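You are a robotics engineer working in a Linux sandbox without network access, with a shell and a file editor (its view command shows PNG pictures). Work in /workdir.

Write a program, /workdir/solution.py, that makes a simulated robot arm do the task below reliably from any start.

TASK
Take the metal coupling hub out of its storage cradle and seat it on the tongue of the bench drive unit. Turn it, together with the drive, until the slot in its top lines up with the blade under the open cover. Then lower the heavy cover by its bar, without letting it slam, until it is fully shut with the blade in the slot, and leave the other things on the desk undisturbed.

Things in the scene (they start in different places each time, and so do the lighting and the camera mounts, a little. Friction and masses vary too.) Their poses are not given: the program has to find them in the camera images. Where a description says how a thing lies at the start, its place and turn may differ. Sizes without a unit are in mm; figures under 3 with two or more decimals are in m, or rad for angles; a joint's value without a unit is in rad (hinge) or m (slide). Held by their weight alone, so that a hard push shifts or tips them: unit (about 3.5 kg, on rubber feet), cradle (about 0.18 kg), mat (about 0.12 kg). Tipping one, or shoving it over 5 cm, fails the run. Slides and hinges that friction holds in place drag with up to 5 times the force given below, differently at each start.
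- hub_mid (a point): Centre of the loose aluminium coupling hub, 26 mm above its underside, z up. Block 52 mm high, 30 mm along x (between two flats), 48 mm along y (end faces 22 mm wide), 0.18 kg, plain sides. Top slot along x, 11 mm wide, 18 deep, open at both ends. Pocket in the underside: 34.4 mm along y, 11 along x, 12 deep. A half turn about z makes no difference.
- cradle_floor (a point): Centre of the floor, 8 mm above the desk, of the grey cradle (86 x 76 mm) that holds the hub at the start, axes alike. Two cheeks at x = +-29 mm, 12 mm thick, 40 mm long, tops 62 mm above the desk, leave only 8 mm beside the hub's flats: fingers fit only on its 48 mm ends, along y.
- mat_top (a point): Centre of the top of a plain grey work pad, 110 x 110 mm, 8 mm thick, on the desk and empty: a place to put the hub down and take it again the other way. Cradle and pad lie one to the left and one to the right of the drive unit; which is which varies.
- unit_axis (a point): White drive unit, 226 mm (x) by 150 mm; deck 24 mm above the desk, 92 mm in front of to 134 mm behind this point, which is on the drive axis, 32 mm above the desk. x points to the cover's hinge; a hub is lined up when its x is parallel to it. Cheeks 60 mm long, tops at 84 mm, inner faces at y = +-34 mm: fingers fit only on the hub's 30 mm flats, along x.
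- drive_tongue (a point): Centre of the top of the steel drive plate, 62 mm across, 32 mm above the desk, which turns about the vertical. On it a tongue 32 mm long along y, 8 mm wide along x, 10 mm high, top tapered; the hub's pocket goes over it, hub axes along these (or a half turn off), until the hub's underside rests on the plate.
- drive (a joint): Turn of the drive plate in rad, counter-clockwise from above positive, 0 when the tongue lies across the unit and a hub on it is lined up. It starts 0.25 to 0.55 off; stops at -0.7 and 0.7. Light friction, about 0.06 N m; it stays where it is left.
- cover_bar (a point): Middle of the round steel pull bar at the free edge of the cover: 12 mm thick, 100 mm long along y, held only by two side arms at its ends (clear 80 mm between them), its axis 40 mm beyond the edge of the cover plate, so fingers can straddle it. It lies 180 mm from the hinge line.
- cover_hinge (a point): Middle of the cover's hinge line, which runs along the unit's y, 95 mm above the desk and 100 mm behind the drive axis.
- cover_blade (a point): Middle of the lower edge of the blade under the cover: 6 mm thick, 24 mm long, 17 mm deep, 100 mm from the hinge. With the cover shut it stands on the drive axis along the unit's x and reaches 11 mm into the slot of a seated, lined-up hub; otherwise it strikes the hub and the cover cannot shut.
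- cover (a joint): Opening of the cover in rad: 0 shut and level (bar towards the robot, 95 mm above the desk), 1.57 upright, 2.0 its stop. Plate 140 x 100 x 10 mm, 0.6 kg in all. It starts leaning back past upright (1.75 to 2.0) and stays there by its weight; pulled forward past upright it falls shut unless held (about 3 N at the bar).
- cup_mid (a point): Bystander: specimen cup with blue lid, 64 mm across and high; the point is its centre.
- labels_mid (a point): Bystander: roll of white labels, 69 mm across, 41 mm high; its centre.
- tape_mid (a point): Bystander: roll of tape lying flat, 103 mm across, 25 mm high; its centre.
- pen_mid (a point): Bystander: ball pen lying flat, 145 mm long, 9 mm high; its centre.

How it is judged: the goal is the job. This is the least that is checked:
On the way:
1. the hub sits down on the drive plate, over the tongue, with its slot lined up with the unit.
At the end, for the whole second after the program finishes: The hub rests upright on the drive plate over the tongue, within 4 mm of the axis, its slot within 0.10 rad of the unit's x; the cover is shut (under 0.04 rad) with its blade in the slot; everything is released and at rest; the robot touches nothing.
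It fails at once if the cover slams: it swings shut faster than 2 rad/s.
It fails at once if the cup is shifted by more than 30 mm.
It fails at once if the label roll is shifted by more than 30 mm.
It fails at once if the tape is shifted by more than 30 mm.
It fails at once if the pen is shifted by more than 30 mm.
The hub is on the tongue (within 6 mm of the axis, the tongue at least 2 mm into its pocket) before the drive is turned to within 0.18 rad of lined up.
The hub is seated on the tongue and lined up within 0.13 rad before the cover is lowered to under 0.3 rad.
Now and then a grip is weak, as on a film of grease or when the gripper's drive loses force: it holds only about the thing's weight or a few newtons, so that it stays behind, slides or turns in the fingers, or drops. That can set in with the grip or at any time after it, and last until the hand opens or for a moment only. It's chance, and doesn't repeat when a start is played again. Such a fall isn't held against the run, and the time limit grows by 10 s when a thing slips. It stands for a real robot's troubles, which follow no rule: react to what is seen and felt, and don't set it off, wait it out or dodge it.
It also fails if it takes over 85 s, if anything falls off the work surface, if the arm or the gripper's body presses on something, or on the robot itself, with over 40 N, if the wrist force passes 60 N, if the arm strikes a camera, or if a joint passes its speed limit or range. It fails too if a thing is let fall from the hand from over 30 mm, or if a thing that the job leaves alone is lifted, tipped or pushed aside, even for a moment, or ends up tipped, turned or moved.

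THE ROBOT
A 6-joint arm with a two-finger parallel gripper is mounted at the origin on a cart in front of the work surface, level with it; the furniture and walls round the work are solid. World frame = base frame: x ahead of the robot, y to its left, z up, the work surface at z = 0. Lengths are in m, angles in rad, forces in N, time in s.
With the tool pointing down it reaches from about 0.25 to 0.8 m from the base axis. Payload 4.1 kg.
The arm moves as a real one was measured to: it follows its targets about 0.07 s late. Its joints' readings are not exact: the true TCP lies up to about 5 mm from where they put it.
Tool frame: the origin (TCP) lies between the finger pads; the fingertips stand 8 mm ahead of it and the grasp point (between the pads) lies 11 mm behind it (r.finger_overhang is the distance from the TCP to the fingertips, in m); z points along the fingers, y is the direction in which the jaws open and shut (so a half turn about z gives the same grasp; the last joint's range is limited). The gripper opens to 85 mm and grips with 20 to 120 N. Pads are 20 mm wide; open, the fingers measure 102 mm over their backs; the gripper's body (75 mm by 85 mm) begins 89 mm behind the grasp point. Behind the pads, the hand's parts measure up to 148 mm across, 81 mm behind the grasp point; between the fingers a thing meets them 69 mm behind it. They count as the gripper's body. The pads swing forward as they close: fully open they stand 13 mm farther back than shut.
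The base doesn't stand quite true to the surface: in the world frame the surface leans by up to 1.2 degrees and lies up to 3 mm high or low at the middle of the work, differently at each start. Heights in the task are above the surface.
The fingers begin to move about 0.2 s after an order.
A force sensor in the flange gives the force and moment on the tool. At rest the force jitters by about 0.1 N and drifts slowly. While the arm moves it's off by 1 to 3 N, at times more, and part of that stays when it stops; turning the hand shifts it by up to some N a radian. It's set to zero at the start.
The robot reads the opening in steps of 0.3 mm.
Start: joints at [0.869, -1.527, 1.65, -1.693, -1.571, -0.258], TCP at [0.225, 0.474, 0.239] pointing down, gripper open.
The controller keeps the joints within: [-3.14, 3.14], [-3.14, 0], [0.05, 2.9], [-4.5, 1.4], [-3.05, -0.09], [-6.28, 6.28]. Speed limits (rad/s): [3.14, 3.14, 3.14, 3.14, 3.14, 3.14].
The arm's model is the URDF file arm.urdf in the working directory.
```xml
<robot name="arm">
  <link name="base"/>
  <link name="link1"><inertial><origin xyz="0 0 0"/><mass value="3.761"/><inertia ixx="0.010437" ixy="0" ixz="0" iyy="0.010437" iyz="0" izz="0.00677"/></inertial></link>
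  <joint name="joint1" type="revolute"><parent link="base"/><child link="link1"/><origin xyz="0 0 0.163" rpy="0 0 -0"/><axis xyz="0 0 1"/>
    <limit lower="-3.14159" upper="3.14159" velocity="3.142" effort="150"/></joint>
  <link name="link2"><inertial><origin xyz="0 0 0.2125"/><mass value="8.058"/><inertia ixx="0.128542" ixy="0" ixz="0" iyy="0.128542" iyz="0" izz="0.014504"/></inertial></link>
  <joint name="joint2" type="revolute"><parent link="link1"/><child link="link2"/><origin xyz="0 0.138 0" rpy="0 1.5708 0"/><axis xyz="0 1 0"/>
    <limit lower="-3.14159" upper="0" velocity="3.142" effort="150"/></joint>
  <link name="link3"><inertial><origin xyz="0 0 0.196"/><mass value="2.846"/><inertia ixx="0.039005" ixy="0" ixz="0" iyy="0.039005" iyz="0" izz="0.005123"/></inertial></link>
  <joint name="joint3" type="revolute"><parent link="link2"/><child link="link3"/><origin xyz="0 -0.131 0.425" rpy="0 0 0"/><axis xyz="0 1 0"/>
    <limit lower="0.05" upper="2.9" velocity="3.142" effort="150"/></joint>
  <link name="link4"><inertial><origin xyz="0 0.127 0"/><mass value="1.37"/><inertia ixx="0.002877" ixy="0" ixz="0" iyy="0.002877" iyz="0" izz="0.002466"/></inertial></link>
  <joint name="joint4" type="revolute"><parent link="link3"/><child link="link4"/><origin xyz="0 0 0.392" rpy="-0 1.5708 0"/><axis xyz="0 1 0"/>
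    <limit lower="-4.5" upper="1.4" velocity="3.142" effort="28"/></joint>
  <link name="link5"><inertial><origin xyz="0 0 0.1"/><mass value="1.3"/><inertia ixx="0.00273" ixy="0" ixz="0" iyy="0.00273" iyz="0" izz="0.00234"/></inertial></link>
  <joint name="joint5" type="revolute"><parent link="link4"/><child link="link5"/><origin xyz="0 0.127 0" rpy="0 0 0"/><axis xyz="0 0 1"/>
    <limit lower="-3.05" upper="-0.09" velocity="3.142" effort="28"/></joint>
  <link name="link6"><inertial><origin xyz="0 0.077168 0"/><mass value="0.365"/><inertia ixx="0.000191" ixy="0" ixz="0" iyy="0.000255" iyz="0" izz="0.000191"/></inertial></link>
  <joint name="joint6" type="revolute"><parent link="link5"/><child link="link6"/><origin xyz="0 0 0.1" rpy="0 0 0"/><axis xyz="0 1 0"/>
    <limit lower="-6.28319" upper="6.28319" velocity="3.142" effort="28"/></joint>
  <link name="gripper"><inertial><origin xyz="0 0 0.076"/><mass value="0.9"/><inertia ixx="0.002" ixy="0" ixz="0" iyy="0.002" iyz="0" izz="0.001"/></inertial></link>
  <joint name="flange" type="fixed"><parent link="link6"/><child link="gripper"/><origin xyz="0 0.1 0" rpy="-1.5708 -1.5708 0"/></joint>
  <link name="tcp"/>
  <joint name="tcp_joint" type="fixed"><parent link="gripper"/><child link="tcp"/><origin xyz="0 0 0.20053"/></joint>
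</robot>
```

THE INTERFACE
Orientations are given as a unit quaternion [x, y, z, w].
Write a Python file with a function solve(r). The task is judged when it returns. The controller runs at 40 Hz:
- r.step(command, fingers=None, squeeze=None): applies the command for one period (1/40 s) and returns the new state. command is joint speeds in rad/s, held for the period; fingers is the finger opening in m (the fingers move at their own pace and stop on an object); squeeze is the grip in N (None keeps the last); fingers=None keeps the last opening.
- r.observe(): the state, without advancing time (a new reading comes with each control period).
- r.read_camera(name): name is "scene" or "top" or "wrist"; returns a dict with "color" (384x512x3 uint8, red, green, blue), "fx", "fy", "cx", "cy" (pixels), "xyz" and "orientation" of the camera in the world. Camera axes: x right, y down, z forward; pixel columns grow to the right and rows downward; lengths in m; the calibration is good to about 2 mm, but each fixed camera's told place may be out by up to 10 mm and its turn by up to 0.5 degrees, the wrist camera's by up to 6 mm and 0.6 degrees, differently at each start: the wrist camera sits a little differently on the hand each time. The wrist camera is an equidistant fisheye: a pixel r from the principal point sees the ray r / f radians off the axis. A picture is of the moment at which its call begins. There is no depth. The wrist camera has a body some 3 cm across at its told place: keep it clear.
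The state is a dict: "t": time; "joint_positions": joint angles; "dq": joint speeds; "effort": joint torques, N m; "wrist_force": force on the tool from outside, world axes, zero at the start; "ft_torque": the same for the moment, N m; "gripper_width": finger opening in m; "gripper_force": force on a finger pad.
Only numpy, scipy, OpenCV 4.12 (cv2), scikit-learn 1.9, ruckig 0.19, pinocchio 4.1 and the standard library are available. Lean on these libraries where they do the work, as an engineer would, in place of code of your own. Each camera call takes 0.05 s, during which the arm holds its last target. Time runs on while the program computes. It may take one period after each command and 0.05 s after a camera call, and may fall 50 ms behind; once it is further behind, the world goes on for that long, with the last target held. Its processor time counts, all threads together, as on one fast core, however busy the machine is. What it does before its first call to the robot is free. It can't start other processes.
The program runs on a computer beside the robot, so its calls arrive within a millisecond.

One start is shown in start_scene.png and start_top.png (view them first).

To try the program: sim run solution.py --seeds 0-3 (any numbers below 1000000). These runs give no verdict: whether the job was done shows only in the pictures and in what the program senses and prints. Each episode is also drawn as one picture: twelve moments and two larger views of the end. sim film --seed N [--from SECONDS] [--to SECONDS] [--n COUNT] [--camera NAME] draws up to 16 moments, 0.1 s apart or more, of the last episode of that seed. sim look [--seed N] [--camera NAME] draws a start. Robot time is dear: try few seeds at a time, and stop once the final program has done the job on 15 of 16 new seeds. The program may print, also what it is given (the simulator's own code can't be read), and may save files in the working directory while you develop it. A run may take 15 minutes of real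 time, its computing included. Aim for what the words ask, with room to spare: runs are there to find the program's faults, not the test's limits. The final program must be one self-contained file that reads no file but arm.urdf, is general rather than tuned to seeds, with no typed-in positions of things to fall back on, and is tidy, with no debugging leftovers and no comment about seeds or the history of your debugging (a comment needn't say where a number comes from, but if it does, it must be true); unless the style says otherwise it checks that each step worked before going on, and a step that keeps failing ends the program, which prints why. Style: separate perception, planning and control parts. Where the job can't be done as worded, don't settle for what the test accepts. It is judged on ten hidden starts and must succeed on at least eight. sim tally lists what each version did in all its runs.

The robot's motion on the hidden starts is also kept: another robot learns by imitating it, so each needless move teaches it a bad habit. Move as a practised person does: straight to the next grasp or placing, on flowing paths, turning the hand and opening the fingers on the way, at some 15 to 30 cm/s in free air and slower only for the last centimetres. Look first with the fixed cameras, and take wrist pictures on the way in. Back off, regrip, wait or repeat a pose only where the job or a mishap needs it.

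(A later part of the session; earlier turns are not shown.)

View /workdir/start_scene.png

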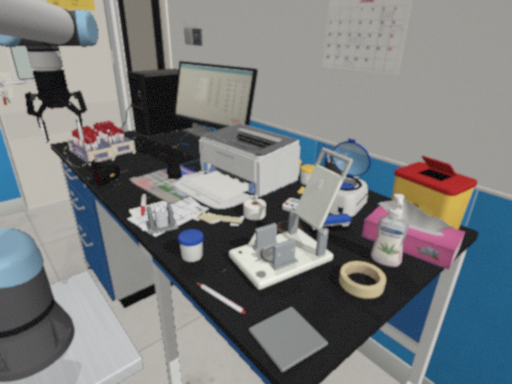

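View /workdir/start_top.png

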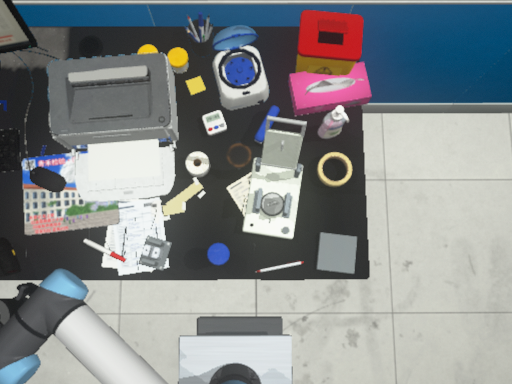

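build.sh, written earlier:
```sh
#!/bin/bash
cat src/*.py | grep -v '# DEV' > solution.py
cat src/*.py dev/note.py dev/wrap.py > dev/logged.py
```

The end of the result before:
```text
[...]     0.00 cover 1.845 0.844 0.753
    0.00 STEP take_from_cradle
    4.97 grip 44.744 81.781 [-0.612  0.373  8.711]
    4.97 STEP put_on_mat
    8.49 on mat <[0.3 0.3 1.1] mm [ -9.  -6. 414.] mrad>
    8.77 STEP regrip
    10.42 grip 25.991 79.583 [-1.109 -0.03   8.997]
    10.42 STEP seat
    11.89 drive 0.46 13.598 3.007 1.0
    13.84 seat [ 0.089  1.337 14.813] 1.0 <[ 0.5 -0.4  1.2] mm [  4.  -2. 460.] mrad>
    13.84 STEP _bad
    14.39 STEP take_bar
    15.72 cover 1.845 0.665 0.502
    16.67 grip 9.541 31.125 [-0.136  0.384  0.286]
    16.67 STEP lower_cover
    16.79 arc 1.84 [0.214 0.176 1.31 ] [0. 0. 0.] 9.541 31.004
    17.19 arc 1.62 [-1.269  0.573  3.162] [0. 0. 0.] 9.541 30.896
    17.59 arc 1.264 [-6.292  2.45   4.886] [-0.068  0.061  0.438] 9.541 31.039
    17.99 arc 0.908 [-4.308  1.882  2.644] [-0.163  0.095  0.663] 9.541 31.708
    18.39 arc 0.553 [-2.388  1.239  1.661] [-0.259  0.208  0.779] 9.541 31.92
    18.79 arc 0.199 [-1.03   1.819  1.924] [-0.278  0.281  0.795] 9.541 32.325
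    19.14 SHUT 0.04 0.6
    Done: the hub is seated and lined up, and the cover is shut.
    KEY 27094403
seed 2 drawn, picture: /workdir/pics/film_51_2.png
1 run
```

```bash
cd /workdir; tac data/all.log | awk '/^seed 7: ran/{print;exit} {print}' | tac | sed '/^seed 10/,$d' | grep -v -e STEP -e fallen | cut -c1-150 | head -75; python3 dev/tr.py data/block_2.pkl 1 18.85 19.25; python3 dev/tr.py data/drop_7.pkl 3 11.9 13.2; python3 dev/tr.py data/drop_8.pkl 2 4.4 5.1; python3 - <<'E'
import pickle,cv2,numpy as np
A=pickle.load(open('data/drop_8.pkl','rb'))['pics'];B=pickle.load(open('data/drop_7.pkl','rb'))['pics']
ims=[p[1]['color'][...,::-1] for p in [A[2],A[3],A[5]]+B[5:14]]
cv2.imwrite('pics/s.png',np.vstack([np.hstack(ims[i:i+3]) for i in range(0,12,3)]))
E
```

View /workdir/pics/s.png

```text
seed 7: ran (43.6 s, 2.3 s of it while the program computed)
  peaks (forces smoothed over 0.04 s; joint_speed as a share of its limit): {'wrist_N': 39.36, 'joint_speed': 0.7}
  printed:
    0.00 layout 0.978 [0.276 0.689] [0.653 0.482]
    0.00 cover 1.885 0.773 0.634
    3.75 locate 0.694 0.883 <[-0.5  0.7  1.2] mm [  6. -20. -19.] mrad>
    3.83 locate 0.665 0.915 <[-0.7 -0.2  0.4] mm [ 0.  0. 33.] mrad>
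    4.75 grip 44.744 81.889 [-0.739  0.18   9.944]
    7.47 held 0.905 <[ 0.9  0.1 -0.9] mm [  0. -14.   4.] mrad>
    7.47 locate 0.689 0.932 <[0.4 1.8 7.6] mm [ 2. -6. 18.] mrad>
    8.40 on mat <[0.2 0.  0.5] mm [  -2.    5. -197.] mrad>
    9.85 locate 0.701 0.822 <[-0.8 -1.9  0.7] mm [ 0. -0.  1.] mrad>
    10.32 grip 25.991 79.641 [-0.629 -0.352  8.79 ]
    11.62 held 0.929 <[ 0.1  1.8 -1.3] mm [31. -0.  3.] mrad>
    11.62 locate 0.827 0.952 <[2.1 1.8 3.6] mm [ 22. -14.  14.] mrad>
    11.70 drive 0.49 12.792 2.115 1.0
    seat: the hand ran into something
    13.62 held 0.545 <[  0.7 -14.2 -24. ] mm [-322.   -4.  -32.] mrad>
    13.62 locate 0.418 0.552 <[ 8.9 10.   5.4] mm [  0.   9. -89.] mrad>
    14.60 on mat <[ 0.3  0.1 21.9] mm [   2.    6. 1387.] mrad>
    16.93 locate 0.136 0.25 <[-3.  -9.2 -0.3] mm [ -0.   0. -32.] mrad>
    regrip: the hub is not seen where it should be
    20.82 grasp 0.009 <[484.4 228.7  39.3] mm [-2735.  1443.   -40.] mrad> 0.0
    25.32 grip 26.32 78.868 [-1.459  0.005  9.233]
    26.48 held 0.919 <[ 0.1 -2.1  1. ] mm [-14.   0.   4.] mrad>
    26.48 locate 0.148 0.264 <[ 4.3  8.9 -5.7] mm [-19.  75. -81.] mrad>
    seat: the unit is not seen where it should be
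    27.95 held 0.942 <[-0.   0.   0.1] mm [ 0.  0. -0.] mrad>
    27.95 locate 0.479 0.491 <[ 3.6 10.2  4.6] mm [  1.   3. -60.] mrad>
    29.93 on mat <[0.4 0.1 0.1] mm [   2.    5. 1387.] mrad>
    32.25 locate 0.709 0.841 <[-1.   0.7  0.1] mm [-0. -0.  3.] mrad>
    32.73 grip 26.32 78.859 [-0.676 -0.734  9.482]
    34.38 held 0.92 <[-0.1 -1.3 -0.8] mm [-24.   0.  -2.] mrad>
    34.38 locate 0.153 0.312 <[ 3.9  8.8 -1. ] mm [-33.   7. -59.] mrad>
    seat: the unit is not seen where it should be
    35.85 held 0.92 <[0.  0.  0.1] mm [-0. -0. -1.] mrad>
    35.85 locate 0.494 0.526 <[ 3.6 10.4  5.1] mm [  1.   1. -77.] mrad>
    37.80 on mat <[0.2 0.  0.4] mm [   -6.     2. -1761.] mrad>
    40.12 locate 0.696 0.858 <[ 0.8 -0.5 -0.1] mm [0. 0. 9.] mrad>
    40.60 grip 26.32 78.885 [-0.974  0.241  8.978]
    42.25 held 0.929 <[ 0.1  1.3 -0.8] mm [25.  0.  0.] mrad>
    42.25 locate 0.147 0.267 <[ 2.7 -2.2  0.5] mm [-19.  -6. -63.] mrad>
    seat: the unit is not seen where it should be
    Stopped: seat failed 4 times
    KEY 27306216
seed 8: ran (32.57 s, 0.45 s of it while the program computed)
  peaks (forces smoothed over 0.04 s; joint_speed as a share of its limit): {'wrist_N': 24.99, 'joint_speed': 0.74}
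  printed:
    0.00 layout 0.984 [0.575 0.283] [0.396 0.928]
    0.00 cover 1.905 0.877 0.786
    2.15 locate 0.662 0.914 <[3.2 5.7 2.8] mm [-21. -10.  79.] mrad>
    2.23 locate 0.733 0.914 <[-0.5  1.   0. ] mm [ -0.   0. -19.] mrad>
    3.15 grip 44.744 81.829 [-0.477 -0.34  10.314]
    5.97 held 0.652 <[  0.6  -1.1 -22.1] mm [  -2. -184.   28.] mrad>
    5.97 locate 0.894 0.968 <[ 2.4 -1.6  3.4] mm [ 0.  9. 12.] mrad>
    6.83 on mat <[0.1 0.  2.3] mm [ -1.  -9. 235.] mrad>
    8.30 locate 0.676 0.935 <[ 1.1  6.7 -1.8] mm [  -0.    0. -133.] mrad>
    8.95 grip 25.991 79.735 [-0.302  0.516  8.105]
    10.55 held 0.877 <[ 0.1 -0.9 -0.7] mm [-16.   0.  -2.] mrad>
    10.55 locate 0.154 0.174 <[ -4.6 -11.7  -4. ] mm [ 2. 18. 70.] mrad>
    seat: the unit is not seen where it should be
    12.03 held 0.942 <[-0.   1.5 -3.7] mm [15.  0. -0.] mrad>
    12.03 locate 0.948 1.0 <[ 0.  -0.1 -0.2] mm [ 0. -4.  0.] mrad>
    13.05 on mat <[ 0.3 -0.2  1.1] mm [    3.    -6. -1367.] mrad>
    15.38 locate 0.717 0.794 <[-0.7 -0.8 -0.1] mm [ 0. -0. -4.] mrad>
    15.85 grip 25.991 79.92 [-0.241  0.071  8.09 ]
    17.48 held 0.893 <[-0.   0.2 -0.6] mm [ 5. -0.  0.] mrad>
    17.48 locate 0.177 0.238 <[-8.   6.3  3.5] mm [ 12.  -4. 141.] mrad>
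    seat: the unit is not seen where it should be
    18.95 held 0.94 <[-0.   0.  -0.1] mm [-1.  0. -1.] mrad>
    18.95 locate 0.947 1.0 <[-0.   0.   0.2] mm [ 1. -1.  1.] mrad>
    19.93 on mat <[ 0.3 -0.2  0.6] mm [  -6.   -2. 1775.] mrad>
    22.25 locate 0.717 0.802 <[0.7 0.7 0.3] mm [-0. -0. 17.] mrad>
    22.73 grip 25.991 79.948 [-0.759  0.42   8.437]
    24.38 held 0.869 <[ 0.  -0.5 -1. ] mm [-6. -0. -6.] mrad>
18.87 [454.9 -26.9 119. ] -1.724 [-1.4  0.9 -0.4] [0.04 0.3  0.11] 9.5 32.3 0.0
18.89 [454.3 -26.8 115.5] -1.724 [-3.8  1.6 -1.1] [0.11 0.83 0.1 ] 9.5 32.4 0.0
18.92 [453.8 -26.6 112.2] -1.724 [-2.2  1.1 -0.6] [0.   0.32 0.09] 9.5 32.3 0.0
18.94 [453.5 -26.5 109.3] -1.724 [-4.9  1.9 -0.1] [0.11 1.02 0.09] 9.5 32.5 0.0
18.97 [453.1 -26.4 106.4] -1.724 [-3.4  1.7 -0.8] [0.   0.58 0.06] 9.5 32.4 0.0
18.99 [452.8 -26.3 103.8] -1.724 [-4.   1.7 -1.3] [0.07 0.96 0.08] 9.5 32.3 0.0
19.02 [452.6 -26.3 101.5] -1.724 [-5.7  1.4  2.1] [0.04 0.67 0.08] 9.5 32.8 0.0
19.04 [452.6 -26.2  99.6] -1.724 [-7.   1.2  3.5] [0.16 1.18 0.12] 9.5 32.6 0.0
19.07 [452.4 -26.2  97.7] -1.724 [-5.3  0.7  1.5] [-0.01  0.57  0.06] 9.5 32.7 0.0
19.09 [452.4 -26.2  96.3] -1.724 [-10.7   1.9   8.1] [0.16 0.92 0.14] 9.5 33.6 0.0
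19.12 [452.4 -26.2  95.1] -1.724 [-14.8   3.   14.2] [0.32 1.19 0.22] 9.5 34.3 0.0
19.14 [452.4 -26.2  94.3] -1.724 [-20.5   4.4  20. ] [0.48 1.52 0.28] 9.5 35.2 0.0
19.17 [452.4 -26.2  94.3] -1.724 [-13.    3.   11.8] [0.2  1.07 0.14] 9.5 34.0 0.03
19.19 [452.4 -26.2  94.6] -1.724 [-9.   2.2  6.2] [0.19 1.15 0.13] 9.5 33.3 0.03
19.22 [452.4 -26.2  94.9] -1.724 [-9.2  2.1  5.4] [0.23 1.37 0.15] 9.5 33.2 0.03
19.24 [452.5 -26.2  95.2] -1.724 [-9.7  2.1  5.7] [0.26 1.48 0.16] 9.5 33.3 0.03

11.90 [450.7  96.1 127.1] -1.642 [-3.3 -0.  -1.1] [ 0.07  0.03 -0.06] 26.0 79.0 0.031991
11.97 [450.3  91.1 126.6] -1.572 [-2.  -0.5 -1.5] [ 0.06  0.04 -0.05] 26.0 79.0 0.031991
12.05 [449.9  83.7 126.1] -1.469 [-3.6 -1.1 -0. ] [-0.04  0.08 -0.06] 31.9 0.0 0.031991
12.12 [449.4  75.4 125.4] -1.356 [-2.3 -2.7 -0.2] [-0.22  0.11 -0.05] 31.9 1.2 0.0
12.20 [448.8  68.3 124.6] -1.260 [-2.3 -3.2 -0.2] [-0.25  0.15 -0.05] 31.9 0.3 0.0
12.28 [448.7  64.  122.9] -1.201 [-2.  -3.4  0.7] [-0.14  0.1  -0.04] 31.9 0.0 0.0
12.35 [449.4  62.7 119. ] -1.181 [-9.4  3.3 39.8] [2.09 2.29 0.02] 26.6 41.5 0.0
12.43 [450.9  64.8 115.2] -1.176 [ 7.1 18.6 11.4] [ 5.91 -3.17  0.64] 23.0 79.5 0.0
12.50 [450.8  64.  118.1] -1.176 [-2.2  3.   5.9] [ 1.51 -0.22  0.09] 23.0 78.5 0.0
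12.57 [450.4  64.7 119.9] -1.166 [ -2.6 -11.4  -3.4] [-2.64  0.15 -0.15] 23.0 78.5 0.0
12.65 [450.2  69.5 124.2] -1.131 [ -7.5 -21.   -1.4] [-6.25  1.58 -0.21] 23.0 78.4 0.0
12.72 [450.8  80.6 130.2] -1.065 [ -7.6 -21.5  -0.2] [-6.07  1.84 -0.24] 22.7 78.7 0.0
12.80 [451.6  97.3 134.5] -0.968 [ -7.  -21.3   0. ] [-6.    2.   -0.34] 22.7 79.2 0.0
12.88 [452.5 117.2 135.9] -0.853 [ -8.9 -20.   -0.8] [-6.2   1.97 -0.49] 22.4 79.6 0.0
12.95 [453.4 138.1 136. ] -0.732 [ -6.7 -21.1   0.3] [-6.64  1.51 -0.67] 22.4 79.6 0.0
13.03 [454.4 159.4 136. ] -0.611 [ -5.6 -13.9   1.8] [-3.63  1.52 -0.44] 22.4 79.5 0.0
13.10 [456.  181.8 136.7] -0.489 [ 0.2 -3.9  6.7] [-0.54 -0.15 -0.07] 22.4 79.8 0.0
13.18 [456.5 203.  136.3] -0.368 [-0.8 -2.2 -2.8] [ 0.07  0.19 -0.03] 22.4 79.4 0.0

4.40 [456.5  63.7 124.8] 0.077 [-1.8  4.9 -1.5] [-0.01 -0.01 -0.06] 44.7 81.8 0.050744
4.45 [455.7  49.8 124.8] 0.078 [-0.7  3.6 -1.4] [-0.02 -0.01 -0.06] 44.7 81.8 0.050744
4.50 [454.9  35.8 124.8] 0.080 [-1.6  3.6 -1.6] [-0.01 -0.01 -0.04] 44.7 81.8 0.050744
4.55 [454.2  21.8 124.8] 0.081 [-2.5  4.9  0.5] [-0.02 -0.01 -0.05] 50.0 0.0 0.050744
4.60 [453.5   7.8 124.9] 0.083 [-3.5  4.1  5.1] [0.41 0.57 0.03] 50.7 1.9 0.050744
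4.65 [452.7  -6.1 124.9] 0.084 [-1.9  5.7  0.4] [ 0.27  0.13 -0.05] 50.7 0.3 0.0
4.70 [451.8 -20.  124.8] 0.086 [-1.8  6.9 -2.4] [ 0.4   0.   -0.05] 50.7 2.7 0.0
4.75 [451.  -34.  124.8] 0.087 [-1.2  4.7 -3.1] [-0.07 -0.05 -0.06] 50.7 2.4 0.0
4.80 [450.3 -48.  124.8] 0.089 [-1.2  5.  -2.5] [-0.01 -0.01 -0.05] 50.7 2.3 0.0
4.85 [449.3 -60.1 124.5] 0.091 [-6.1 46.5  9.9] [13.37  1.57  0.14] 45.7 57.6 0.0
4.90 [448.6 -73.7 124.4] 0.093 [-3.4  0.3 -0.3] [-0.62  0.56  0.04] 43.1 80.9 0.0
4.95 [447.9 -88.  124.4] 0.094 [-3.1 21.9  0.8] [5.48 0.23 0.12] 43.1 82.6 0.0
5.00 [ 447.1 -103.2  124.6] 0.095 [-2.6  3.5 -2.2] [-0.06  0.03 -0.05] 43.1 80.6 0.0
5.05 [ 446.4 -117.7  124.8] 0.096 [-2.5  4.1 -1.3] [-0.06 -0.02 -0.04] 43.1 80.6 0.0
5.10 [ 445.6 -131.8  124.8] 0.098 [-2.5  5.  -2.5] [-0.03 -0.02 -0.05] 43.1 80.6 0.0
```

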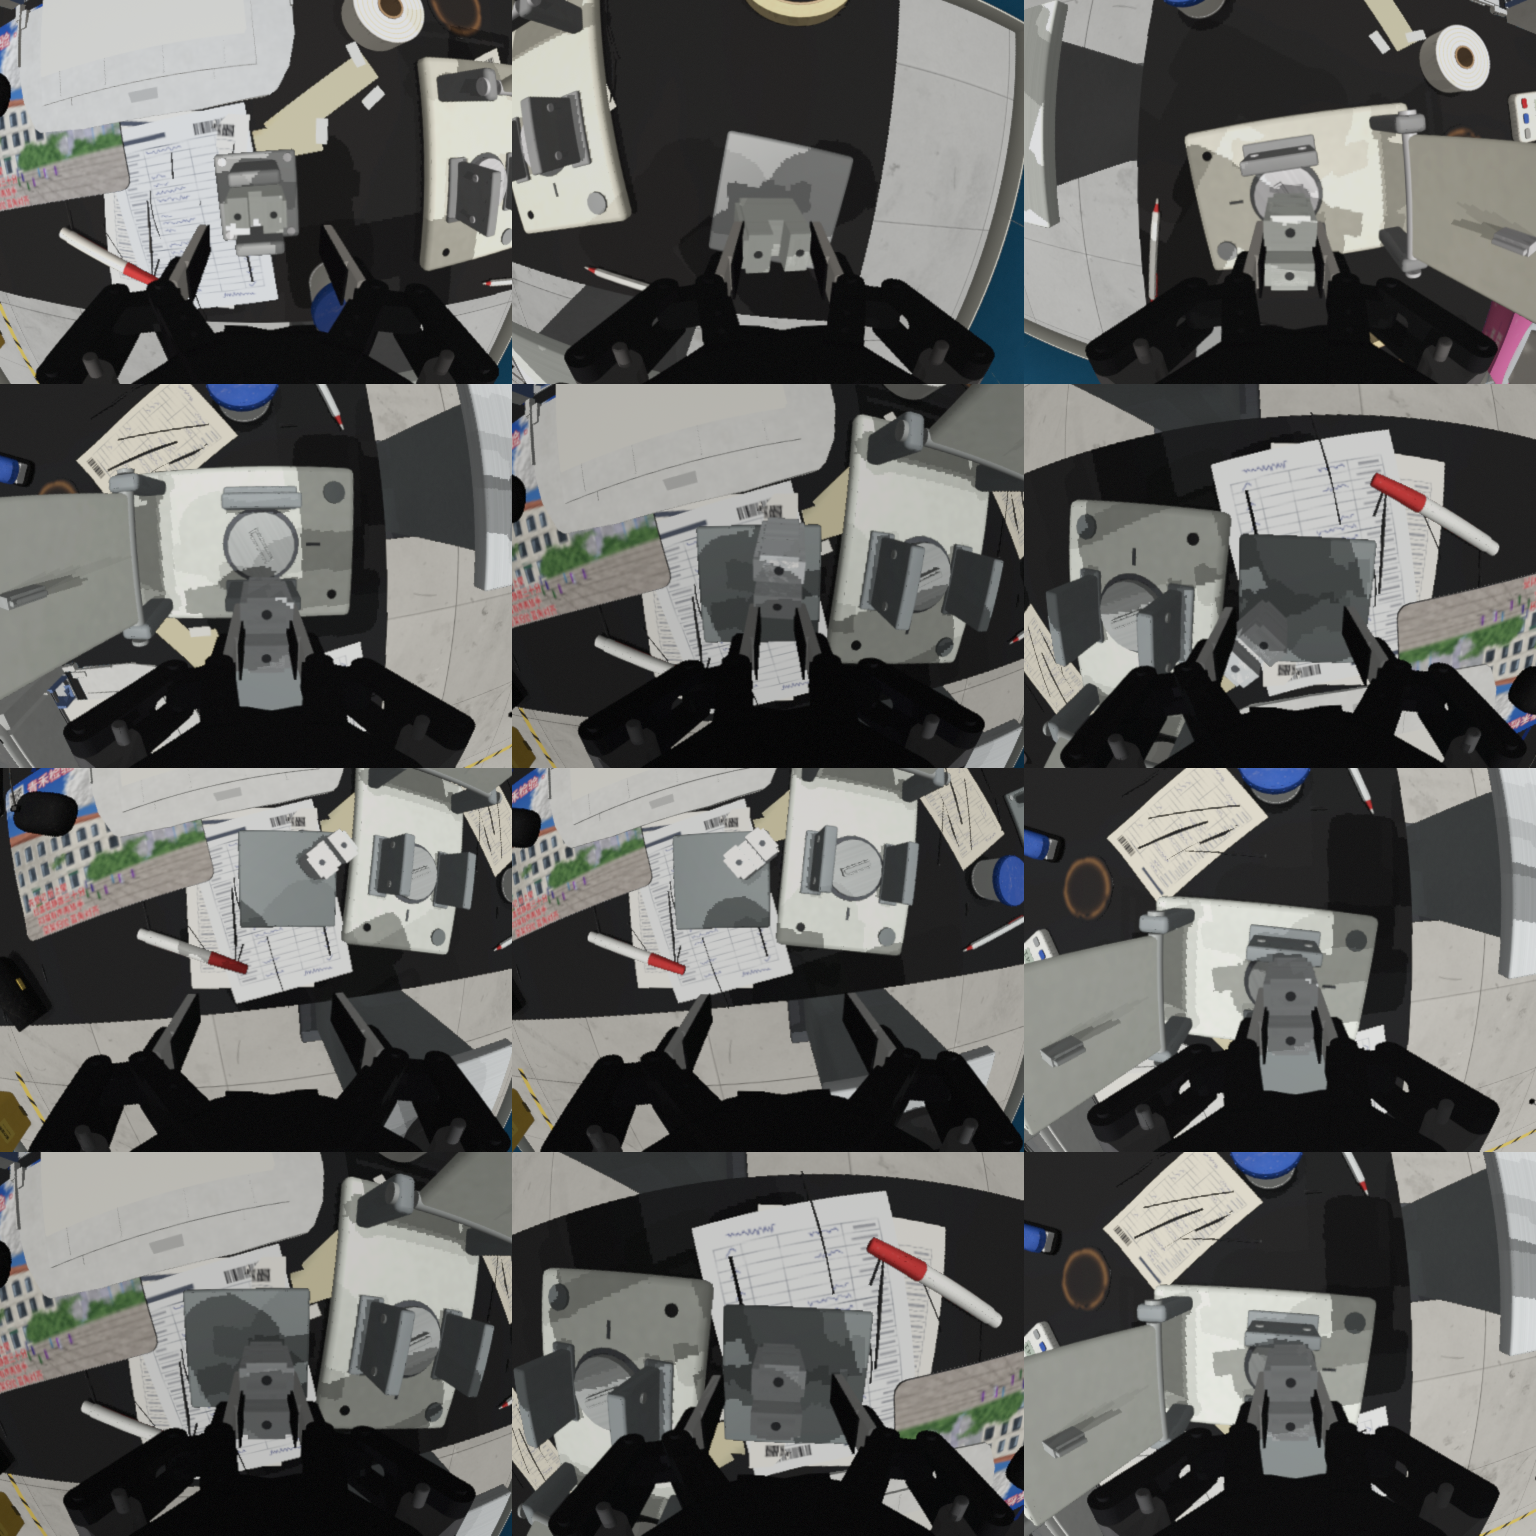

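```bash
cd /workdir; PYTHONPATH=dev python3 - <<'E'
from ed import Ed
with Ed('1_perception.py') as e:
    e.sub("def find_held_hub",'''def find_unit(view, guess):
    """The unit, looked for further afield if it has been pushed aside."""
    match = locate(view, UNIT, guess, 20 * MM, 0.05)
    return match if match.score > SEEN else locate(view, UNIT, guess, 60 * MM, 0.3)


def find_held_hub''')
with Ed('2_planning.py') as e:
    e.between("CARRY_HEIGHT =","FINGER_ROOM",'''# The hub's underside above the desk: it clears the unit's cheeks even if it slides down
# to the fingertips.
CARRY_HEIGHT = 90 * MM + GRIP_DEPTH
''')
    e.sub("yaw = yaw_of(unit) - yaw_of(hand)","yaw = fold(yaw_of(unit) - yaw_of(attitude))")
    e.sub("with the camera ahead, or else ready","turned like the unit, or else ready")
with Ed('3_control.py') as e:
    e.sub("self.time, self.share = 0.0, 0.0","self.time = self.share = self.rate = 0.0")
    e.sub("self.share = self.trajectory.at_time(self.time)[0][0]","(self.share,), (self.rate,), _ = self.trajectory.at_time(self.time)")
    e.between("        self.fingers = self.squeeze =","        self.force = self.unl",'''        self.pace = 1.0                                             # share of the strokes' speed
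        self.fingers = self.squeeze = None
        self.held_width = None                                      # of what the fingers hold
        self.faltered = False                                       # it may have slid unseen
        self.lost_at = None                                         # hand's pose when it got away
''')
    e.sub("def step(self, pace=1.0):","def step(self):");e.sub("advance(pace * PERIOD)","advance(self.pace * PERIOD)")
    e.between("    def tick(","    def stop_here",'''    def tick(self):
        """One step, watching the grip and watching for a collision."""
        sinking = -sum(stroke.rate * stroke.offset[2] for stroke in self.strokes)
        wanted = WARY_SPEED / max(sinking, WARY_SPEED) if self.faltered else 1.0
        self.pace += np.clip(wanted - self.pace, -0.2, 0.2)
        self.step()
        if self.held_width is not None:
            self.faltered |= self.grip_strength < 0.75
            if self.opening < self.held_width - 9 * MM:
                self.held_width, self.faltered, self.lost_at = None, False, self.pose
                self.brake()
                raise Mishap("the grip was lost")
        heading = sum((stroke.offset for stroke in self.strokes), np.zeros(3))
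        limit = WARY_FORCE if self.faltered else CRASH_FORCE
        if np.linalg.norm(self.force) > limit and self.force @ heading < 0:
            self.stop_here()
            raise Mishap("the hand ran into something")

    def brake(self):
        while self.pace > 0:
            self.pace = max(self.pace - 0.125, 0.0)
            self.step()
        self.goal, self.strokes = self.kinematics.forward(self.joints), []

''')
    e.between("    def limp","    def step(",'''    def grip_strength(self):
        return self.state["gripper_force"] / self.squeeze

''')
    e.sub("            if self.limp and sense < 0 and opening > 1.65:      # it still stays open by itself\n","            if self.grip_strength < 0.4 and sense < 0 and opening > 1.65:   # not yet falling\n")
    e.sub("self.held_width = None\n                raise","self.held_width, self.faltered = None, False\n                raise")
    e.sub("self.fingers, self.held_width = opening, None","self.fingers, self.held_width, self.faltered = opening, None, False")
    e.sub("CRASH_FORCE = 30.0\n","CRASH_FORCE = 30.0\nWARY_SPEED, WARY_FORCE = 0.04, 20.0     # sinking speed and force limit once the grip has faltered\n")
    e.sub('''            if drag - usual > (4.0 if slow.time > 0 else 12.0):
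''','''            if 0.04 < opening < 0.15: self.worst = max(getattr(self, "worst", 0), drag - usual)  # DEV
            if drag - usual > np.interp(opening, (0.04, 0.1, 0.3), (4.0, 7.0, 12.0)):
                opening -= sense * (self.goal.translation - self.pose.translation) @ onward / BAR_REACH
''')
with Ed('4_job.py') as e:
    e.between("SHUT = ","TRIES","SHUT = 0.035                    # greatest opening at which the cover may be felt to stop\n")
    e.sub('note("SHUT", reached,','note("SHUT", reached, arm.worst,')
    e.sub('locate(view, UNIT, self.unit, 20 * MM, 0.05)','find_unit(view, self.unit)')
    e.sub("        self.held = hand.inverse() * hub\n","        self.held, self.arm.faltered = hand.inverse() * hub, False\n")
    e.sub("self.held = hand.inverse() * hub.pose\n","self.held, arm.faltered = hand.inverse() * hub.pose, False\n")
    e.sub("((62 * MM, 12 * MM),","((75 * MM, 15 * MM),")
    e.sub("        return self.regrip if upright else self.tip_up\n",'''        if abs((arm.pose.translation - put.translation)[2]) > 6 * MM or upright and not hub.score > SEEN:
            return self.find_hub
        return self.regrip if upright else self.tip_up
''')
    e.between("        if not arm.touch_down(gap","    def regrip",'''        touched = arm.touch_down(gap + 9 * MM, 3.5)
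        if upright and not touched:
            # In a weak grip the hub slides up between the pads before any force is felt.
            self.look_with_hub()
            put = mat_placing(arm.goal, self.held, self.mat, self.unit)
        too_high = (arm.pose.translation - put.translation)[2] > 6 * MM
        if too_high and not touched:
            raise Mishap("the hub did not meet the mat")
        self.let_go(70 * MM)
        note("on mat", self.mat.inverse() * self.hub)  # DEV
        if too_high or (upright and hub.score <= SEEN):
            raise Mishap("the hub has shifted in the fingers")
        return self.regrip if upright else self.tip_up

''')
    e.sub("    def lift_over_to",'''    def let_go(self, opening):
        self.hub, self.held = self.arm.pose * self.held, None
        self.arm.release(opening)

    def lift_over_to''')
    e.sub("        self.hub, self.held = hub, None\n        arm.release(44 * MM)\n","        self.let_go(44 * MM)\n")
    e.sub("        self.hub, self.held = arm.pose * self.held, None\n        arm.release(75 * MM)\n","        self.let_go(75 * MM)\n")
    e.sub('''        if arm.held_width is not None:
            return self.put_on_mat
''','''        if arm.held_width is not None:
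            arm.move(shift(z=CARRY_HEIGHT - (arm.goal * self.held).translation[2]) * arm.goal)
            return self.put_on_mat
''' .replace("CARRY_HEIGHT - (arm.goal * self.held).translation[2]) * arm.goal)","0) * arm.goal)").replace("shift(z=0) * arm.goal","at_height(arm.goal, CARRY_HEIGHT + GRIP_DEPTH), blend=5 * MM"))
    e.sub("hub.score < 0.5:","hub.score < 0.45:")
    e.sub("blend=40 * MM)\n        arm.follow(route","blend=50 * MM)\n        arm.follow(route")
E
dev/build.sh; awk 'length>100{print FILENAME": "FNR": "length}' solution.py; sed -n '/^# Control/,$p' solution.py
```

```text
solution.py: 394: 101
solution.py: 658: 102
solution.py: 966: 103
solution.py: 1239: 101
solution.py: 1285: 104
# Control
# ======================================================================================

PERIOD = 1 / 40
FINGER_DELAY = 8                    # periods
TRAVEL_SPEED = 0.28
NEAR_SPEED = 0.15
TOUCH_SPEED = 0.02
SWING_SPEED = 0.16                  # at the bar: 0.9 rad/s
TURN_SPEED = 1.8
JOINT_SPEED = 2.8
CRASH_FORCE = 30.0
WARY_SPEED, WARY_FORCE = 0.04, 20.0     # sinking speed and force limit once the grip has faltered


class Progress:
    """A jerk-limited run from 0 to 1 over a length, at no more than the given speed."""

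    def __init__(self, length, speed, acceleration):
        self.length = length = max(length, 1e-3 * speed)
        wish = ruckig.InputParameter(1)
        wish.current_position, wish.target_position = [0.0], [1.0]
        wish.max_velocity = [speed / length]
        wish.max_acceleration = [acceleration / length]
        wish.max_jerk = [7 * acceleration / length]
        self.trajectory = ruckig.Trajectory(1)
        ruckig.Ruckig(1).calculate(wish, self.trajectory)
        self.time = self.share = self.rate = 0.0

    def advance(self, time):
        self.time = min(self.time + time, self.trajectory.duration)
        (self.share,), (self.rate,), _ = self.trajectory.at_time(self.time)

    @property
    def done(self):
        return self.time >= self.trajectory.duration

    @property
    def remaining(self):
        return (1 - self.share) * self.length


class Stroke(Progress):
    """A straight move. Strokes that overlap in time add up to one flowing path."""

    def __init__(self, offset, rotation, speed, turn_speed):
        self.offset, self.rotation = offset, rotation
        turning = np.linalg.norm(self.rotation) * speed / turn_speed
        super().__init__(max(np.linalg.norm(self.offset), turning), speed, min(1.0, 5 * speed))


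class Arm:
    def __init__(self, robot, kinematics):
        self.robot, self.kinematics = robot, kinematics
        self.state = robot.observe()
        self.joints = np.array(self.state["joint_positions"])      # as commanded
        self.goal = kinematics.forward(self.joints)                 # where all strokes end
        self.strokes = []
        self.pace = 1.0                                             # share of the strokes' speed
        self.fingers = self.squeeze = None
        self.held_width = None                                      # of what the fingers hold
        self.faltered = False                                       # it may have slid unseen
        self.lost_at = None                                         # hand's pose when it got away
        self.force = self.unloaded = np.array(self.state["wrist_force"])

    @property
    def pose(self):
        return self.kinematics.forward(np.array(self.state["joint_positions"]))

    @property
    def opening(self):
        return self.state["gripper_width"]

    @property
    def felt(self):
        """The force that has come on since the hand last moved freely."""
        return self.force - self.unloaded

    @property
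    def grip_strength(self):
        return self.state["gripper_force"] / self.squeeze

    def step(self):
        """One control period along the current strokes."""
        rotation, position = self.goal.rotation, self.goal.translation
        for stroke in reversed(self.strokes):
            stroke.advance(self.pace * PERIOD)
            rotation = pin.exp3((stroke.share - 1) * stroke.rotation) @ rotation
            position = position + (stroke.share - 1) * stroke.offset
        self.strokes = [stroke for stroke in self.strokes if not stroke.done]
        target = self.kinematics.inverse(pin.SE3(rotation, position), self.joints)
        if target is None:
            raise GiveUp("the path leaves the arm's reach")
        speeds = (target - self.joints) / PERIOD
        speeds /= max(1, abs(speeds).max() / JOINT_SPEED)
        self.joints = self.joints + speeds * PERIOD
        self.state = self.robot.step(speeds, self.fingers, self.squeeze)
        self.force = (self.force + self.state["wrist_force"]) / 2

    def tick(self):
        """One step, watching the grip and watching for a collision."""
        sinking = -sum(stroke.rate * stroke.offset[2] for stroke in self.strokes)
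        wanted = WARY_SPEED / max(sinking, WARY_SPEED) if self.faltered else 1.0
        self.pace += np.clip(wanted - self.pace, -0.2, 0.2)
        self.step()
        if self.held_width is not None:
            self.faltered |= self.grip_strength < 0.75
            if self.opening < self.held_width - 9 * MM:
                self.held_width, self.faltered, self.lost_at = None, False, self.pose
                self.brake()
                raise Mishap("the grip was lost")
        heading = sum((stroke.offset for stroke in self.strokes), np.zeros(3))
        limit = WARY_FORCE if self.faltered else CRASH_FORCE
        if np.linalg.norm(self.force) > limit and self.force @ heading < 0:
            self.stop_here()
            raise Mishap("the hand ran into something")

    def brake(self):
        while self.pace > 0:
            self.pace = max(self.pace - 0.125, 0.0)
            self.step()
        self.goal, self.strokes = self.kinematics.forward(self.joints), []

    def stop_here(self):
        """Take the target back to where the lagging arm is now."""
        self.goal, self.strokes = self.pose, []
        self.step()

    def start(self, goal, speed=TRAVEL_SPEED, turn_speed=TURN_SPEED):
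        rotation = pin.log3(goal.rotation @ self.goal.rotation.T)
        spin = rotation @ self.goal.rotation[:, 2]
        if abs(spin) > 2 and abs(self.joints[5] + spin) > 4:    # unwind the last joint instead
            rotation *= 1 - 2 * np.pi / np.linalg.norm(rotation)
        offset = goal.translation - self.goal.translation
        self.strokes.append(Stroke(offset, rotation, speed, turn_speed))
        self.goal = goal

    def run_on(self, blend=0.0):
        """Carry on until the goal is nearer than blend; the arm may then still be moving."""
        while self.strokes and max(stroke.remaining for stroke in self.strokes) >= blend:
            self.tick()

    def move(self, goal, speed=TRAVEL_SPEED, blend=0.0):
        self.start(goal, speed)
        self.run_on(blend)

    def follow(self, waypoints, blend):
        for waypoint in waypoints[:-1]:
            self.move(waypoint, blend=55 * MM)
        self.move(waypoints[-1], blend=blend)

    def give_way(self, force, gain=0.3 * MM):
        """Shift the goal along a force, by gain (m/s per N) beyond the sensor's error."""
        size = np.linalg.norm(force)
        if size > 2.0:
            speed = min(gain * (size - 2.0), TOUCH_SPEED)
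            self.goal = shift(*force / size * speed * PERIOD) * self.goal

    def touch_down(self, depth, force):
        """Sink by up to depth, giving way sideways; say if something bore up with this force."""
        self.unloaded = self.force
        self.start(shift(z=-depth) * self.goal, TOUCH_SPEED)
        while self.strokes:
            self.tick()
            if self.felt[2] > force:
                self.stop_here()
                return True
            self.give_way(self.felt * (1, 1, 0), 0.6 * MM)
        return False

    def feel_to(self, goal):
        """Go slowly to a goal among things that are not exactly known; stop at any touch."""
        self.unloaded = self.force
        self.start(goal, 3 * TOUCH_SPEED)
        while self.strokes:
            self.tick()
            if np.linalg.norm(self.felt) > 6.0:
                self.stop_here()
                raise Mishap("the fingers met something on their way to the hub")

    def twist(self, frame, angle):
        """Turn about the frame's z axis, giving way to whatever guides the held thing."""
        self.start(frame * turn("z", angle) * frame.inverse() * self.goal, NEAR_SPEED, 0.9)
        while self.strokes:
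            self.tick()
            self.give_way(self.felt)

    def swing(self, arc, start, end, creep=0.0):
        """Lead the cover from one opening to another and slowly on by creep, giving way
        across its path. Stops if the cover is held up; returns the opening reached."""
        sense = np.sign(end - start)
        fast = Progress(abs(end - start) * BAR_REACH, SWING_SPEED, 0.4)
        slow = Progress(creep * BAR_REACH, 0.6 * TOUCH_SPEED, 0.1)
        opening, usual = start, None
        while not (fast.done and slow.done):
            fast.advance(PERIOD)
            if fast.remaining < 3 * MM:
                slow.advance(PERIOD)
            before = arc.grasp(opening)
            opening = start + (end - start) * fast.share + sense * creep * slow.share
            after = arc.grasp(opening)
            self.goal = shift(*self.goal.translation - before.translation) * after
            self.tick()
            if self.grip_strength < 0.4 and sense < 0 and opening > 1.65:   # not yet falling
                self.stop_here()
                self.held_width, self.faltered = None, False
                raise Mishap("the grip is too weak to carry the cover")
            onward = sense * arc.bar(opening).rotation[:, 2]
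            drag = -self.felt @ onward
            usual = drag if usual is None else 0.95 * usual + 0.05 * drag
            if drag - usual > np.interp(opening, (0.04, 0.1, 0.3), (4.0, 7.0, 12.0)):
                opening -= sense * (self.goal.translation - self.pose.translation) @ onward / BAR_REACH
                self.stop_here()
                break
            for axis, gain in zip(arc.bar(opening).rotation.T, (0.3 * MM, 0.7 * MM)):
                self.give_way(axis * (axis @ self.felt), gain)
        return opening

    def grip(self, width, squeeze):
        """Shut the fingers on something of the given width, giving way to its push."""
        self.fingers, self.squeeze = 0.0, squeeze
        openings = []
        for period in range(60):
            self.tick()
            if period < FINGER_DELAY:
                self.unloaded = self.force
            self.give_way(self.felt)
            openings.append(self.opening)
            if period > FINGER_DELAY + 4 and np.ptp(openings[-3:]) < 0.4 * MM:
                break
        if not -7 * MM < self.opening - width < 3 * MM:     # the pads yield a little
            raise Mishap(f"the fingers stopped at {self.opening / MM:.0f} mm, not {width / MM:.0f}")
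        self.held_width = width

    def release(self, opening):
        """Open the fingers; return as soon as they are clear of what they held."""
        opening = min(opening, 85 * MM)
        clear = min(opening - 1 * MM, self.opening + 7 * MM)
        self.fingers, self.held_width, self.faltered = opening, None, False
        for _ in range(40):
            if self.opening >= clear:
                break
            self.tick()


# ======================================================================================
# The job
# ======================================================================================

HUB_SQUEEZE = 80.0
BAR_SQUEEZE = 30.0
LINED_UP = 0.05                     # greatest turn of the slot that is accepted
SHUT = 0.035                    # greatest opening at which the cover may be felt to stop
TRIES = 4


class Job:
    """Each step returns the step to take next, or raises a Mishap."""

    def __init__(self, robot):
        self.robot, self.kinematics = robot, Kinematics()
        self.arm = Arm(robot, self.kinematics)

        self.top_shot = robot.read_camera("top")
        top = View(self.top_shot, told_pose(self.top_shot))
        self.unit, self.cradle, self.mat = find_layout(top)
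        self.cover_opening = find_cover_angle(top, self.unit, (1.7, 2.05))
        self.top_error = shift()

        shot = robot.read_camera("wrist")
        self.told_mount = self.arm.pose.inverse() * told_pose(shot)
        self.mount = calibrate_mount(shot, self.told_mount)

        self.hub = self.cradle          # in the world, while it is not held
        self.held = None                # in the tool frame, while it is
        # The camera leads on the way from the mat to the unit, so it sees the tongue first.
        self.camera_side = -np.sign(self.unit.actInv(self.mat.translation)[1])
        self.seating_yaw = yaw_of(self.unit) + self.camera_side * np.pi / 2

    def run(self):
        step, failures = self.take_from_cradle, Counter()
        while step:
            try:
                step = step()
            except Mishap as mishap:
                print(f"{step.__name__}: {mishap}")
                failures[step] += 1
                if failures[step] == TRIES:
                    raise GiveUp(f"{step.__name__} failed {TRIES} times") from mishap
                at_cover = step in (self.take_bar, self.lower_cover, self.find_cover)
                step = self.find_cover if at_cover else self.find_hub

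    # ---- shared moves and looks ----

    def look(self):
        """A wrist picture, and the hand's pose at that moment."""
        fingers = hand_shape(self.arm.opening + 2 * MM)
        shot = self.robot.read_camera("wrist")
        hand = told_pose(shot) * self.told_mount.inverse()
        return View(shot, hand * self.mount, fisheye=True, screens=[(fingers, hand)]), hand

    def look_with_hub(self):
        """A wrist picture and the held hub's pose; measures anew how it sits in the hand."""
        view, hand = self.look()
        hub = find_held_hub(view, hand * self.held, hand, [(UNIT, self.unit)]).sure("hub")
        self.held, self.arm.faltered = hand.inverse() * hub, False
        view.screens.append((HUB, hub))
        return view, hub

    def look_at_drive(self):
        """Measure the held hub and the unit in one picture; returns the hub's pose."""
        view, hub = self.look_with_hub()
        self.unit = refine([view], UNIT, self.unit, ON_DESK).sure("unit")
        return hub

    def grip_hub(self, across):
        held = self.arm.goal.inverse() * self.hub
        self.arm.grip(HUB_SIZE[across], HUB_SQUEEZE)
        self.held = held

    def let_go(self, opening):
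        self.hub, self.held = self.arm.pose * self.held, None
        self.arm.release(opening)

    def lift_over_to(self, goal, blend):
        arm = self.arm
        if goal.translation[2] > arm.goal.translation[2]:
            arm.move(at_height(arm.goal, goal.translation[2]), blend=50 * MM)
        arm.follow(route(self.unit, arm.goal, goal), blend)

    def cover_arc(self):
        return CoverArc(self.unit, self.camera_side, self.kinematics, self.arm.joints)

    # ---- the steps ----

    def take_from_cradle(self):
        arm = self.arm
        arm.fingers = 72 * MM
        grasp = cradle_grasp(self.hub, self.unit, self.mount)
        arm.follow(route(self.unit, arm.goal, shift(z=100 * MM) * grasp), 60 * MM)
        arm.move(shift(z=60 * MM) * grasp, NEAR_SPEED, 4 * MM)
        view, _ = self.look()
        cradle = locate(view, FULL_CRADLE, self.cradle, 35 * MM, 0.2).sure("cradle", 0.5)
        # The top camera is out by about the same for everything on the desk.
        self.top_error = error = shift(*(cradle.translation - self.cradle.translation)[:2])
        self.cradle, self.unit, self.mat = level(cradle), error * self.unit, error * self.mat
        arm.start(hub_grasp(self.cradle * shift(z=50 * MM), ENDS, yaw_of(grasp)), NEAR_SPEED)
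        arm.tick()
        hub = locate(view, HUB, self.cradle, 8 * MM, 0.1, [(CRADLE, cradle)], STANDING)
        self.hub = hub.sure("hub")
        arm.move(hub_grasp(self.hub, ENDS, yaw_of(grasp)), NEAR_SPEED, 8 * MM)
        self.grip_hub(ENDS)
        return self.put_on_mat

    def put_on_mat(self):
        arm = self.arm
        put = mat_placing(arm.goal, self.held, self.mat, self.unit)
        upright = is_upright(put * self.held)
        self.lift_over_to(shift(z=CARRY_HEIGHT - REST_HEIGHT) * put, 50 * MM)
        arm.move(shift(z=35 * MM) * put, blend=4 * MM)
        view, hand = self.look()
        hub = find_held_hub(view, hand * self.held, hand) if upright else Match(hand * self.held, 0)
        mat = locate(view, MAT, self.mat, 20 * MM, 0.05, [(HUB, hub.pose)])
        if hub.score > SEEN:
            self.held, arm.faltered = hand.inverse() * hub.pose, False
        if mat.score > SEEN:
            self.mat = mat.pose
        gap = 5 * MM if min(hub.score, mat.score) > SEEN else 30 * MM      # felt out slowly
        put = mat_placing(arm.goal, self.held, self.mat, self.unit)
        arm.move(shift(z=gap) * put, NEAR_SPEED, 2 * MM)
        touched = arm.touch_down(gap + 9 * MM, 3.5)
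        if upright and not touched:
            # In a weak grip the hub slides up between the pads before any force is felt.
            self.look_with_hub()
            put = mat_placing(arm.goal, self.held, self.mat, self.unit)
        too_high = (arm.pose.translation - put.translation)[2] > 6 * MM
        if too_high and not touched:
            raise Mishap("the hub did not meet the mat")
        self.let_go(70 * MM)
        if too_high or (upright and hub.score <= SEEN):
            raise Mishap("the hub has shifted in the fingers")
        return self.regrip if upright else self.tip_up

    def regrip(self):
        """Turn the open fingers round the standing hub, from its ends to its flats."""
        arm = self.arm
        arm.move(hub_grasp(level(self.hub), FLATS, self.seating_yaw), blend=35 * MM)
        arm.fingers = 50 * MM
        arm.run_on(3 * MM)
        view, _ = self.look()
        self.hub = locate(view, HUB, level(self.hub), 8 * MM, 0.1, spread=STANDING).sure("hub")
        arm.move(hub_grasp(self.hub, FLATS, yaw_of(arm.goal)), NEAR_SPEED, 8 * MM)
        self.grip_hub(FLATS)
        return self.seat

    def seat(self):
        arm = self.arm
        short = self.unit * shift(0, -self.camera_side * 35 * MM, CARRY_HEIGHT - PLATE_HEIGHT)
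        self.lift_over_to(hub_grasp(short, FLATS, self.seating_yaw), 0.5 * MM)
        view, hub = self.look_with_hub()
        self.unit = find_unit(view, self.unit).sure("unit")
        arm.tick()
        tongue = self.unit * turn("z", find_drive_angle(view, self.unit))
        if hub.rotation[:, 0] @ tongue.rotation[:, 0] < 0:
            tongue = tongue * turn("z", np.pi)
        for height, blend in ((75 * MM, 15 * MM), (TONGUE_HEIGHT + 6 * MM, 1 * MM)):
            arm.move(tongue * shift(z=height) * self.held.inverse(), NEAR_SPEED, blend)
        self.look_at_drive()
        for x, y in ((0, 0), (0, 1), (0, -1), (1, 0), (-1, 0)):
            aim = self.unit.rotation.T @ tongue.rotation @ (x, y, 0) * 1.5 * MM
            at = self.unit.actInv((arm.goal * self.held).translation)
            arm.start(shift(*self.unit.rotation @ (aim - at * (1, 1, 0))) * arm.goal, NEAR_SPEED)
            touched = arm.touch_down(at[2] + 4 * MM, 7.0)
            if touched and is_seated(arm.pose * self.held, self.unit):
                return self.line_up
            hub = self.look_at_drive()
            if is_seated(hub, self.unit):
                return self.line_up
            rise = TONGUE_HEIGHT + 4 * MM - self.unit.actInv(hub.translation)[2]
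            arm.move(shift(z=rise) * arm.goal, NEAR_SPEED)
        raise Mishap("the hub did not go over the tongue")

    def line_up(self):
        arm = self.arm
        hub = arm.pose * self.held
        for _ in range(TRIES):
            # The tongue trails in its pocket and, left under load, flicks the freed hub
            # back. A little further and back again leaves it slack.
            angle = -fold(yaw_of(self.unit.inverse() * hub))
            arm.twist(self.unit, angle + 0.06 * np.sign(angle))
            arm.twist(self.unit, -0.06 * np.sign(angle))
            arm.tick()
            hub = self.look_at_drive()
            if abs(fold(yaw_of(self.unit.inverse() * hub))) < 0.7 * LINED_UP:
                break
        if not is_seated(hub, self.unit):
            raise Mishap("the hub does not rest on the drive plate")
        self.let_go(44 * MM)
        view, _ = self.look()
        self.hub = locate(view, HUB, hub, 3 * MM, 0.1, [(UNIT, self.unit)], STANDING).sure("hub")
        if abs(fold(yaw_of(self.unit.inverse() * self.hub))) > LINED_UP:
            raise Mishap("the slot is not lined up")
        self.camera_side = np.sign(yaw_of(self.unit.inverse() * arm.goal))
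        arm.move(shift(z=60 * MM) * arm.goal, blend=40 * MM)
        return self.take_bar

    def take_bar(self):
        arm, arc = self.arm, self.cover_arc()
        arm.fingers = 38 * MM
        waypoints = arc.approach(self.cover_opening)
        if arm.goal.translation[2] > arc.bar(self.cover_opening).translation[2] + 20 * MM:
            waypoints = waypoints[-1:]
        arm.follow(waypoints, 1 * MM)
        view, _ = self.look()
        self.cover_opening = find_cover_angle(view, self.unit, (self.cover_opening - 0.15, 2.05))
        arm.move(arc.grasp(self.cover_opening), NEAR_SPEED, 8 * MM)
        arm.grip(BAR_THICKNESS, BAR_SQUEEZE)
        return self.lower_cover

    def lower_cover(self):
        arm, arc = self.arm, self.cover_arc()
        reached = arm.swing(arc, self.cover_opening, 0.035, creep=0.085)
        if reached > SHUT:
            self.cover_opening = reached
            raise Mishap(f"the cover is held up at {reached:.2f} rad")
        arm.release(30 * MM)
        arm.move(shift(z=25 * MM) * arm.goal * shift(z=-45 * MM))
        print("Done: the hub is seated and lined up, and the cover is shut.")
        return None

    # ---- steps after a mishap ----

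    def find_hub(self):
        """Start afresh from the mat if the hub is still held; or else look where it lies."""
        arm = self.arm
        if arm.held_width is not None:
            arm.move(at_height(arm.goal, CARRY_HEIGHT + GRIP_DEPTH), blend=5 * MM)
            return self.put_on_mat
        if self.held is not None:
            self.hub, self.held = arm.lost_at * self.held, None
        spot = at_height(self.hub, self.unit.translation[2] - PLATE_HEIGHT).translation
        arm.release(max(arm.opening + 8 * MM, 30 * MM))
        views = []
        for pose in sorted(search_poses(self.unit, spot),
                           key=lambda pose: np.linalg.norm(pose.translation - arm.goal.translation)):
            self.lift_over_to(pose, 30 * MM)
            arm.fingers = 85 * MM
            arm.run_on()
            views.append(self.look()[0])
        if np.linalg.norm(spot - self.unit.translation) < 0.15:
            unit = best(find_unit(view, self.unit) for view in views)
            self.unit = unit.sure("unit", 0.5)
        for view in views:
            view.screens += [(UNIT, self.unit), (CRADLE, self.cradle)]
        hub = find_fallen_hub(views, spot)
        if hub.score < 0.45:
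            further = [spot + (0, y, 0) for y in (0.18, -0.18)]
            self.hub = best([hub] + [find_fallen_hub(views, place) for place in further]).pose
            raise Mishap("the hub is not plainly seen from here")
        self.hub = hub.pose
        return self.pick_up

    def pick_up(self):
        arm = self.arm
        desk = at_height(level(self.unit), 0.0)
        obstacles = [(UNIT, self.unit), (CRADLE, self.cradle), (MAT, self.mat),
                     (COVER, cover_pose(self.unit, self.cover_opening))]
        obstacles += [(shape, self.top_error * pose)
                      for shape, pose in find_bystanders(self.top_shot, desk)]
        preferred_yaw = (yaw_of(self.unit) + self.seating_yaw) / 2
        grasp, across = grasp_from_above(self.hub, obstacles, preferred_yaw)
        arm.fingers = HUB_SIZE[across] + FINGER_ROOM
        arm.follow(route(self.unit, arm.goal, grasp * shift(z=-90 * MM)), 20 * MM)
        arm.move(grasp * shift(z=-45 * MM), NEAR_SPEED, 3 * MM)
        arm.feel_to(grasp)
        self.grip_hub(across)
        if across != FLATS or not is_upright(self.hub):
            return self.put_on_mat
        return self.line_up if is_seated(self.hub, self.unit) else self.seat

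    def tip_up(self):
        """Give the hub on the mat a quarter turn towards upright."""
        arm = self.arm
        grasp, across = tipping_grasp(self.hub, tipping_frame(self.mat, self.unit))
        arm.fingers = 75 * MM
        arm.move(shift(z=60 * MM) * arm.goal, blend=15 * MM)
        arm.move(shift(z=20 * MM) * grasp * shift(z=-50 * MM), blend=5 * MM)
        arm.feel_to(grasp)
        self.grip_hub(across)
        tipped = grasp * turn("z", np.pi) * self.held
        put = resting(self.mat.translation, pin.SE3(tipped.rotation, np.zeros(3))) * self.held.inverse()
        arm.move(shift(z=50 * MM) * grasp, blend=15 * MM)
        arm.move(shift(z=40 * MM) * put, blend=20 * MM)
        arm.move(shift(z=6 * MM) * put, NEAR_SPEED, 1 * MM)
        arm.touch_down(14 * MM, 3.5)
        self.let_go(75 * MM)
        arm.move(shift(z=30 * MM) * arm.goal * shift(z=-50 * MM), blend=15 * MM)
        return self.find_hub

    def find_cover(self):
        """Open the cover again if it is held up; or else look where it was left."""
        arm, arc = self.arm, self.cover_arc()
        if arm.held_width is not None:
            self.cover_opening = arm.swing(arc, self.cover_opening, 1.9)
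            arm.release(38 * MM)
            arm.move(arc.approach(self.cover_opening)[1], blend=5 * MM)
            arm.move(at_height(hub_grasp(self.unit, FLATS, yaw_of(arm.goal)),
                               arm.goal.translation[2]), blend=40 * MM)
            return self.find_hub
        arm.release(38 * MM)
        arm.move(arm.goal * shift(z=-45 * MM), blend=5 * MM)
        arm.move(arc.approach(np.pi / 2)[0])
        view, _ = self.look()
        self.cover_opening = find_cover_angle(view, self.unit, (-0.05, 0.15), (1.3, 2.05))
        if self.cover_opening < 0.3:
            raise GiveUp("the cover came down without being held")
        return self.take_bar


def solve(r):
    try:
        Job(r).run()
    except (GiveUp, Mishap) as reason:
        print(f"Stopped: {reason}")
```

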